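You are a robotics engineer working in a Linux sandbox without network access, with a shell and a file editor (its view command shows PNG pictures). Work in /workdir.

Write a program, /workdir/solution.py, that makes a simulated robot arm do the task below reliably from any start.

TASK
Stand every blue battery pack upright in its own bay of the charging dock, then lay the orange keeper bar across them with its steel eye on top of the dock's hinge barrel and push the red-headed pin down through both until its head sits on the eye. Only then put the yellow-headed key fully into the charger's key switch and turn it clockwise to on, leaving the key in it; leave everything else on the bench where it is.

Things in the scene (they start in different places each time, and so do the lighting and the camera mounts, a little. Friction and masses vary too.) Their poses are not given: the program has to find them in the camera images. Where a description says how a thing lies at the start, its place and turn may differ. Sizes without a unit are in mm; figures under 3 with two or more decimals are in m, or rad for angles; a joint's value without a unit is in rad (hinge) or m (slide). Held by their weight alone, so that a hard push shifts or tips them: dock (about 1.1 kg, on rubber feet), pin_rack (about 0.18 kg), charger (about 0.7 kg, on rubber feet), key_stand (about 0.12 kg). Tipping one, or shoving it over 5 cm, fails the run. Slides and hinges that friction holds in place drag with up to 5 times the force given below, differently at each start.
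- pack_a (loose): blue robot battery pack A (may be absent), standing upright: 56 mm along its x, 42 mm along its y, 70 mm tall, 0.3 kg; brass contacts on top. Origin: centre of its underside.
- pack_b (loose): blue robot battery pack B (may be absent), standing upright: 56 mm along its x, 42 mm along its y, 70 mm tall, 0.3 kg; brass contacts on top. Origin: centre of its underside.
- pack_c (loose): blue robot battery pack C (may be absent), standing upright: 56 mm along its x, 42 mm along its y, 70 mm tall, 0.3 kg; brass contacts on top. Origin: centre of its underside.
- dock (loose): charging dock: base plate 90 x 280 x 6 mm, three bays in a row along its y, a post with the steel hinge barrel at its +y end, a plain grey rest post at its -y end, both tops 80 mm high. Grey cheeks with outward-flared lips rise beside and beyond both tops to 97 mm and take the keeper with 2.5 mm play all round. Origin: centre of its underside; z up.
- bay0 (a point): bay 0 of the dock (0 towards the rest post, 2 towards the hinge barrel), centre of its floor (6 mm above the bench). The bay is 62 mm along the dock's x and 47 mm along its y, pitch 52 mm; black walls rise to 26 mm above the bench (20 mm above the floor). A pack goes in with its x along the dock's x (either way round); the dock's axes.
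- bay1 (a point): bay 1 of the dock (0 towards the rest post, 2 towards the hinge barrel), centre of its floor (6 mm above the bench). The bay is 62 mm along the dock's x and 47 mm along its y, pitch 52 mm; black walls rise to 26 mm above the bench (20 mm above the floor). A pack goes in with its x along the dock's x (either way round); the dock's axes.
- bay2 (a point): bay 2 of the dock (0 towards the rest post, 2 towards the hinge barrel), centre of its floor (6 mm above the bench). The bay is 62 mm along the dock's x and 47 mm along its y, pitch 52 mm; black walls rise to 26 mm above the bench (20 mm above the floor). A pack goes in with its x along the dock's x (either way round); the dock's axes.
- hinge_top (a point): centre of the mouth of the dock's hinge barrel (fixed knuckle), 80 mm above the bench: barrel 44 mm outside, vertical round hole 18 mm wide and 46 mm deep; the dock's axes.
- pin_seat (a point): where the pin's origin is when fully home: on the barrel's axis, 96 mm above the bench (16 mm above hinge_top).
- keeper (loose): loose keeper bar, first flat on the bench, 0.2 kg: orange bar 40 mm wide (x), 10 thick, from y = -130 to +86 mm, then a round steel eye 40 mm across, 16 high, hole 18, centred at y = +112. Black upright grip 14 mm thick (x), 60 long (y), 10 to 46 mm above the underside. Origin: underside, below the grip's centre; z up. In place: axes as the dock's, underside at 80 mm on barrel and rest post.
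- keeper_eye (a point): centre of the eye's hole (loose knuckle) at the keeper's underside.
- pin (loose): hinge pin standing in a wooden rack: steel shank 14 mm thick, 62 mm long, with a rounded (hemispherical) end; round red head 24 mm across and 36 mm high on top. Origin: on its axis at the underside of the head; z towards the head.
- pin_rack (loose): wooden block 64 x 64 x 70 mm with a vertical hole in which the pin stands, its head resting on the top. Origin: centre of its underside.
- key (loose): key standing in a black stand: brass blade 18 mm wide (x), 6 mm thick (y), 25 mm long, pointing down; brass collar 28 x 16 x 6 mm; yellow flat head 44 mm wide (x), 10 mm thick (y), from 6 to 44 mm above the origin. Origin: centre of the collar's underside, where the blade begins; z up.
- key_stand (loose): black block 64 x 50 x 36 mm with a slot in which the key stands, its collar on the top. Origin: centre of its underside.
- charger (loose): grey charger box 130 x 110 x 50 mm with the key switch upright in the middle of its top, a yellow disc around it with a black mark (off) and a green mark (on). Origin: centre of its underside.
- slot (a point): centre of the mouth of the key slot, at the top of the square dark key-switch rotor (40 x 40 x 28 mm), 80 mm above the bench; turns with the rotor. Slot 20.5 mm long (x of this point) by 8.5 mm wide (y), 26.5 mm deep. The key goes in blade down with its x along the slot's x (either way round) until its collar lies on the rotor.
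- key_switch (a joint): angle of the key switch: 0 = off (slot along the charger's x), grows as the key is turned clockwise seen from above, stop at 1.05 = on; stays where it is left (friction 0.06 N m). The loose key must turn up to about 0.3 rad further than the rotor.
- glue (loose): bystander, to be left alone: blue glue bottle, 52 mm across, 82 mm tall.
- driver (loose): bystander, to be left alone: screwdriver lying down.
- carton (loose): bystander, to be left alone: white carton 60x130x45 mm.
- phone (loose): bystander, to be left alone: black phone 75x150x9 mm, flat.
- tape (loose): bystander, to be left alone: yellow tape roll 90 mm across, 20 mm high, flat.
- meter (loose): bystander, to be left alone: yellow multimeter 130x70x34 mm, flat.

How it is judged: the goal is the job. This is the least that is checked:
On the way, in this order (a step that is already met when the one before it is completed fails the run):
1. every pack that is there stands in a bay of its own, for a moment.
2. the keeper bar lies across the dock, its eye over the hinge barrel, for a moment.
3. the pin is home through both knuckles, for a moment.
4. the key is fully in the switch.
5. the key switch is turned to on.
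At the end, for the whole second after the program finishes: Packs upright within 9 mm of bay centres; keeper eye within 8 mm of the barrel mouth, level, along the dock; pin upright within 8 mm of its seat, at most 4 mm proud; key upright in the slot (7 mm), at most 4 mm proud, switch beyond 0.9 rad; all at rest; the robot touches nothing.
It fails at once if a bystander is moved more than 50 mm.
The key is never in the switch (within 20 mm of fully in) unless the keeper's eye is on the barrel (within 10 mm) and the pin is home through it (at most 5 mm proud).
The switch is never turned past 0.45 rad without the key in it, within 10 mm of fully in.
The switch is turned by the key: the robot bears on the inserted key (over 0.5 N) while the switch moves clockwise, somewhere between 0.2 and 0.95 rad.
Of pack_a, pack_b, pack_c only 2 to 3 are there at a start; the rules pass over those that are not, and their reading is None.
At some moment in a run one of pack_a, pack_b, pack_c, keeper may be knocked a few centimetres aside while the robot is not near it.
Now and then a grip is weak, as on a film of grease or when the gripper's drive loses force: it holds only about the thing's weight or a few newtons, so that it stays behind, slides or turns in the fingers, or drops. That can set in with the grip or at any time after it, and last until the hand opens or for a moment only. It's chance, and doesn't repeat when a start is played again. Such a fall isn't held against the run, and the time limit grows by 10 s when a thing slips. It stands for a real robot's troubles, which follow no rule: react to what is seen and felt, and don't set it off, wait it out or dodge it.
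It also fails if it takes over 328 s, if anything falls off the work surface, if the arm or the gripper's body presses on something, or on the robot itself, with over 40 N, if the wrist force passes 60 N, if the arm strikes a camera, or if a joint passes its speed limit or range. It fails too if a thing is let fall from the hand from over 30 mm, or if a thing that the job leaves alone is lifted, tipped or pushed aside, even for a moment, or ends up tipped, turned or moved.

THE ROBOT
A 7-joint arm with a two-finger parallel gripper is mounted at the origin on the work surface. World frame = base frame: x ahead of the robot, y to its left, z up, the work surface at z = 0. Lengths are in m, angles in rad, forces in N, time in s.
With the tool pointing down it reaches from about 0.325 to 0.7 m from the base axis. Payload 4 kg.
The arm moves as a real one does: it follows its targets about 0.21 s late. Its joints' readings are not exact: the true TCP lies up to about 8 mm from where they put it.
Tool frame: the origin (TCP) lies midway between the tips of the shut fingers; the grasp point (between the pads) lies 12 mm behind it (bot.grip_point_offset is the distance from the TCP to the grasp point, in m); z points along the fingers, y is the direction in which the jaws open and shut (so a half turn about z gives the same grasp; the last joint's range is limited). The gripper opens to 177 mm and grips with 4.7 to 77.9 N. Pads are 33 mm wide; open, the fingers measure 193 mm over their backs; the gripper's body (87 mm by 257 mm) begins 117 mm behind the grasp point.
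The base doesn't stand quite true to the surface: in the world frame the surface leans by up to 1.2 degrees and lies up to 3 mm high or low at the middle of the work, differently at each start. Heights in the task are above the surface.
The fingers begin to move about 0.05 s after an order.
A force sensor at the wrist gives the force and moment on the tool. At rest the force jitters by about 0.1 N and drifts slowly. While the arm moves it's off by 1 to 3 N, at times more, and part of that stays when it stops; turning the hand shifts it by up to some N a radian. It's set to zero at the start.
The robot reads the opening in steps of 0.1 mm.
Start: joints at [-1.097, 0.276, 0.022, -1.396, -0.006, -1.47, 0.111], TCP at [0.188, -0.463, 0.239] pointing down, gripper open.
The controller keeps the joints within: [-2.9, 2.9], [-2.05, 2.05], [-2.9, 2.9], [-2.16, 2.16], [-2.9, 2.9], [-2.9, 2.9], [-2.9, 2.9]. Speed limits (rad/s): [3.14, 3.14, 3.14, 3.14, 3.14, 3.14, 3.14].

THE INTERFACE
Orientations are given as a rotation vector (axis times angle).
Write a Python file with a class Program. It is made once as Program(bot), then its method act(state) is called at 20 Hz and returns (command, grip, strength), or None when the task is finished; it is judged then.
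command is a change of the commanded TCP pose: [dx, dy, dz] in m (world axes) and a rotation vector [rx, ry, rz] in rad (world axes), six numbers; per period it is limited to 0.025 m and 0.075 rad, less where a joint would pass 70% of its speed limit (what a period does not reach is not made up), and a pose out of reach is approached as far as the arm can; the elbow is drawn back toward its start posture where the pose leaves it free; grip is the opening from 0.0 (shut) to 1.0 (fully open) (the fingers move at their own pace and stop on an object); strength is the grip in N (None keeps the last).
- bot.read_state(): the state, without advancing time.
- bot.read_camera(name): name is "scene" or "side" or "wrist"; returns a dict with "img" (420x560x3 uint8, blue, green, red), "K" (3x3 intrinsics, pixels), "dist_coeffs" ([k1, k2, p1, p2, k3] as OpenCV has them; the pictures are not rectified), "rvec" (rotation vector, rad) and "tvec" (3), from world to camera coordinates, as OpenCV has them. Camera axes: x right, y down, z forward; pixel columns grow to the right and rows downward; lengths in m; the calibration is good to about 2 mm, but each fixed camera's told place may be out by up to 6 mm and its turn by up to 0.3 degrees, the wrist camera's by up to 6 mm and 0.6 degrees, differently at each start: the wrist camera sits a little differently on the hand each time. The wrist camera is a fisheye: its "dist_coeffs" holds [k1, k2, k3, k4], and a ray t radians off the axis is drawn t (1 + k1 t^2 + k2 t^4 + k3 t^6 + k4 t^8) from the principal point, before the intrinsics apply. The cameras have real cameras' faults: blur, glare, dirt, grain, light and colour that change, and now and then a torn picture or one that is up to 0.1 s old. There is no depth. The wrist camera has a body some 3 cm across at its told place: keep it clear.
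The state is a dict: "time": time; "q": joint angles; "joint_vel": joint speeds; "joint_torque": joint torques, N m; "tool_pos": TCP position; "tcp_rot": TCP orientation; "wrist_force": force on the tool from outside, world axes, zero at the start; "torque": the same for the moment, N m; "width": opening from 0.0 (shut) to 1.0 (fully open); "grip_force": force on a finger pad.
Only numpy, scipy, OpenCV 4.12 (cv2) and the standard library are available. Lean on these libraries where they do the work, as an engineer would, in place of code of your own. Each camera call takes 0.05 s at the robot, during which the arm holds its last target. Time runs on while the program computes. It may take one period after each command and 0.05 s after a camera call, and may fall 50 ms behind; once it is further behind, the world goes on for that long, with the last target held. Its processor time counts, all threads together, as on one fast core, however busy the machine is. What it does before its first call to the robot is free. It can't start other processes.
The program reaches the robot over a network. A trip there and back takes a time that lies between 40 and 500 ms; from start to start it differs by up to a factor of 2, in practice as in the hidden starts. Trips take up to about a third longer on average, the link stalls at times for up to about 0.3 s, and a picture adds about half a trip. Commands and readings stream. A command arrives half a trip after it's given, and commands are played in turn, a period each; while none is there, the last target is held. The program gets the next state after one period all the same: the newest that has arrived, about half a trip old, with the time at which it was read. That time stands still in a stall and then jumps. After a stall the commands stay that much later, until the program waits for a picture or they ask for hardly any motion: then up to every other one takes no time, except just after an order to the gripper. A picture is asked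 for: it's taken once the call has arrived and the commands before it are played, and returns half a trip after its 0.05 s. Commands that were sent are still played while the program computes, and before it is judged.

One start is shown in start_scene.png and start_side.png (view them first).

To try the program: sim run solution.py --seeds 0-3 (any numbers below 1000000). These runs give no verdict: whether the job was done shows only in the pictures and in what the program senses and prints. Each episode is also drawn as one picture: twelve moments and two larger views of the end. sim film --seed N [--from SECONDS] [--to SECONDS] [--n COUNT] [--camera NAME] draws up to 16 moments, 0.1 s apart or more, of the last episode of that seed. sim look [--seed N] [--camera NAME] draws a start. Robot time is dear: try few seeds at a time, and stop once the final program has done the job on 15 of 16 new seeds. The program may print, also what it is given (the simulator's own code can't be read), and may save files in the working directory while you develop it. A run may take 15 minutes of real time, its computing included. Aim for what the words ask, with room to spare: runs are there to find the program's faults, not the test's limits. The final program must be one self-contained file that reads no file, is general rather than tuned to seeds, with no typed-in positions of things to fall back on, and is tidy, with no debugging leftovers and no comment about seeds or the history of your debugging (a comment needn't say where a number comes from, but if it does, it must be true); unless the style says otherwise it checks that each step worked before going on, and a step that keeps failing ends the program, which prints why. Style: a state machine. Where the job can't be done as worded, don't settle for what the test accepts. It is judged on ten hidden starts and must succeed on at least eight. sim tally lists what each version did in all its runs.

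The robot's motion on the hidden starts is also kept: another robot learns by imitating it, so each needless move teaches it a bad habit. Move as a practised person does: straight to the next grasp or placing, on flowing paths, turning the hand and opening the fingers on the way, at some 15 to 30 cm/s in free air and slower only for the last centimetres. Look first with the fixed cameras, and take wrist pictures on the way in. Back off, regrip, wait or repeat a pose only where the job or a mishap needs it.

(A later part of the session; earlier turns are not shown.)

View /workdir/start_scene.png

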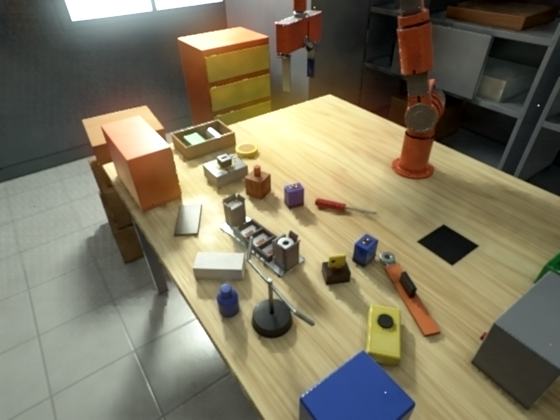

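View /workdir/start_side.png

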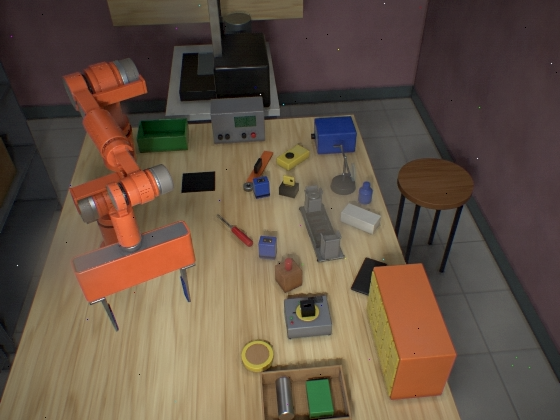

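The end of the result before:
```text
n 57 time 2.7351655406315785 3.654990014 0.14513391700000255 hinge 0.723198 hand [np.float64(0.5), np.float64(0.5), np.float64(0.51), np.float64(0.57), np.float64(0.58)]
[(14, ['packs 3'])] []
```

```bash
cd /workdir/dev; cat > t.py <<'EOF'
from sets import *
for sd,r in starts():
    w=World(); p=Picture(*[x for x in r if x[0]=='wrist'][0]); w.take_in(p); P0=w.P.copy(); q=[];L=[]
    for i in range(3):
        w.P=P0.copy(); q.append(w.measure(p,w.hand)); L.append(apply(inverse(w.cameras['wrist'].local),np.zeros(3))/MM)
    if min(q)<.9 or np.abs(L[0]-L[2]).max()>.4: print(sd,np.array(q),L[0],L[2]-L[0])
    if sd==14:
        class Bot:
            def read_camera(s,n): return [c for m,c,_ in r if m==n][0]
            def read_state(s): return r[0][2]
        om=Finder.match
        def m(s,look,pos,yaw):
            x=om(s,look,pos,yaw)
            if look.kind in('pack','glue'): print('   ',look.kind,x[0],x[1][:2,3])
            return x
        Finder.match=m
        pr=Program(Bot()); pr.act(r[0][2]); Finder.match=om
EOF
python3 t.py
```

```text
4 [0.9795 1.     1.    ] [ 24.4049  18.1533 237.5178] [-0.0525  0.052   0.6054]
4 [0.9795 1.     1.    ] [ 24.3998  18.1483 237.5337] [-0.0455  0.0515  0.578 ]
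5 [0.5135 0.946  0.955 ] [ 25.6536  15.5304 234.8926] [0.1319 0.1876 0.287 ]
5 [0.5135 0.964  0.937 ] [ 25.6431  15.5381 234.8812] [0.1181 0.2133 0.2773]
    pack 0.7516567917259371 [-0.0577 -0.0817]
    glue 0.47643312101461455 [-0.0543 -0.0851]
    pack 0.7123708497018231 [-0.128  -0.1974]
    glue 0.49175777143361615 [-0.14   -0.2026]
    pack 0.44591960745198383 [0.2491 0.1429]
    glue 0.6708442831282713 [0.244  0.1429]
    pack 0.46161538718914497 [-0.0551 -0.0877]
    glue 0.4743171561250882 [-0.0551 -0.0843]
    pack 0.3169743523305776 [0.2483 0.1146]
    glue 0.3501437664640193 [0.2431 0.1214]
    pack 0.7244890524659837 [-0.0577 -0.0817]
    glue 0.4631644504167596 [-0.0543 -0.0869]
    pack 0.7197294901341809 [-0.128  -0.1974]
    glue 0.4945940777963521 [-0.1383 -0.2009]
    pack 0.4355016096149172 [0.2491 0.1429]
    glue 0.6600210122916164 [0.244  0.1429]
    pack 0.6491917944197751 [-0.0603 -0.086 ]
    glue 0.4971400419424991 [-0.0517 -0.0826]
15 [0.8857 0.9455 0.9363] [ 18.8352  21.2512 230.5102] [-0.1056  0.0154 -0.2752]
15 [0.8783 0.9362 0.9268] [ 18.8358  21.2561 230.5116] [-0.0973  0.0178 -0.283 ]
17 [0.7631 0.7599 0.7202] [ 27.7336  19.3935 237.0528] [-0.2183 -0.287  -0.2681]
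19 [0.8218 0.8045 0.8008] [ 23.8426  22.3264 239.2205] [ 0.0054 -0.1374  0.4574]
24 [0.5709 1.     1.    ] [ 19.3833  15.0101 234.358 ] [0.1567 0.0007 0.4805]
24 [0.5709 1.     1.    ] [ 19.3807  15.0115 234.3587] [ 0.1549 -0.0047  0.4799]
4 [0.9795 1.     1.    ] [ 24.3959  18.1506 237.5184] [-0.039   0.0459  0.603 ]
5 [0.5038 0.955  0.973 ] [ 25.6872  15.546  234.9072] [0.069  0.1982 0.2371]
```

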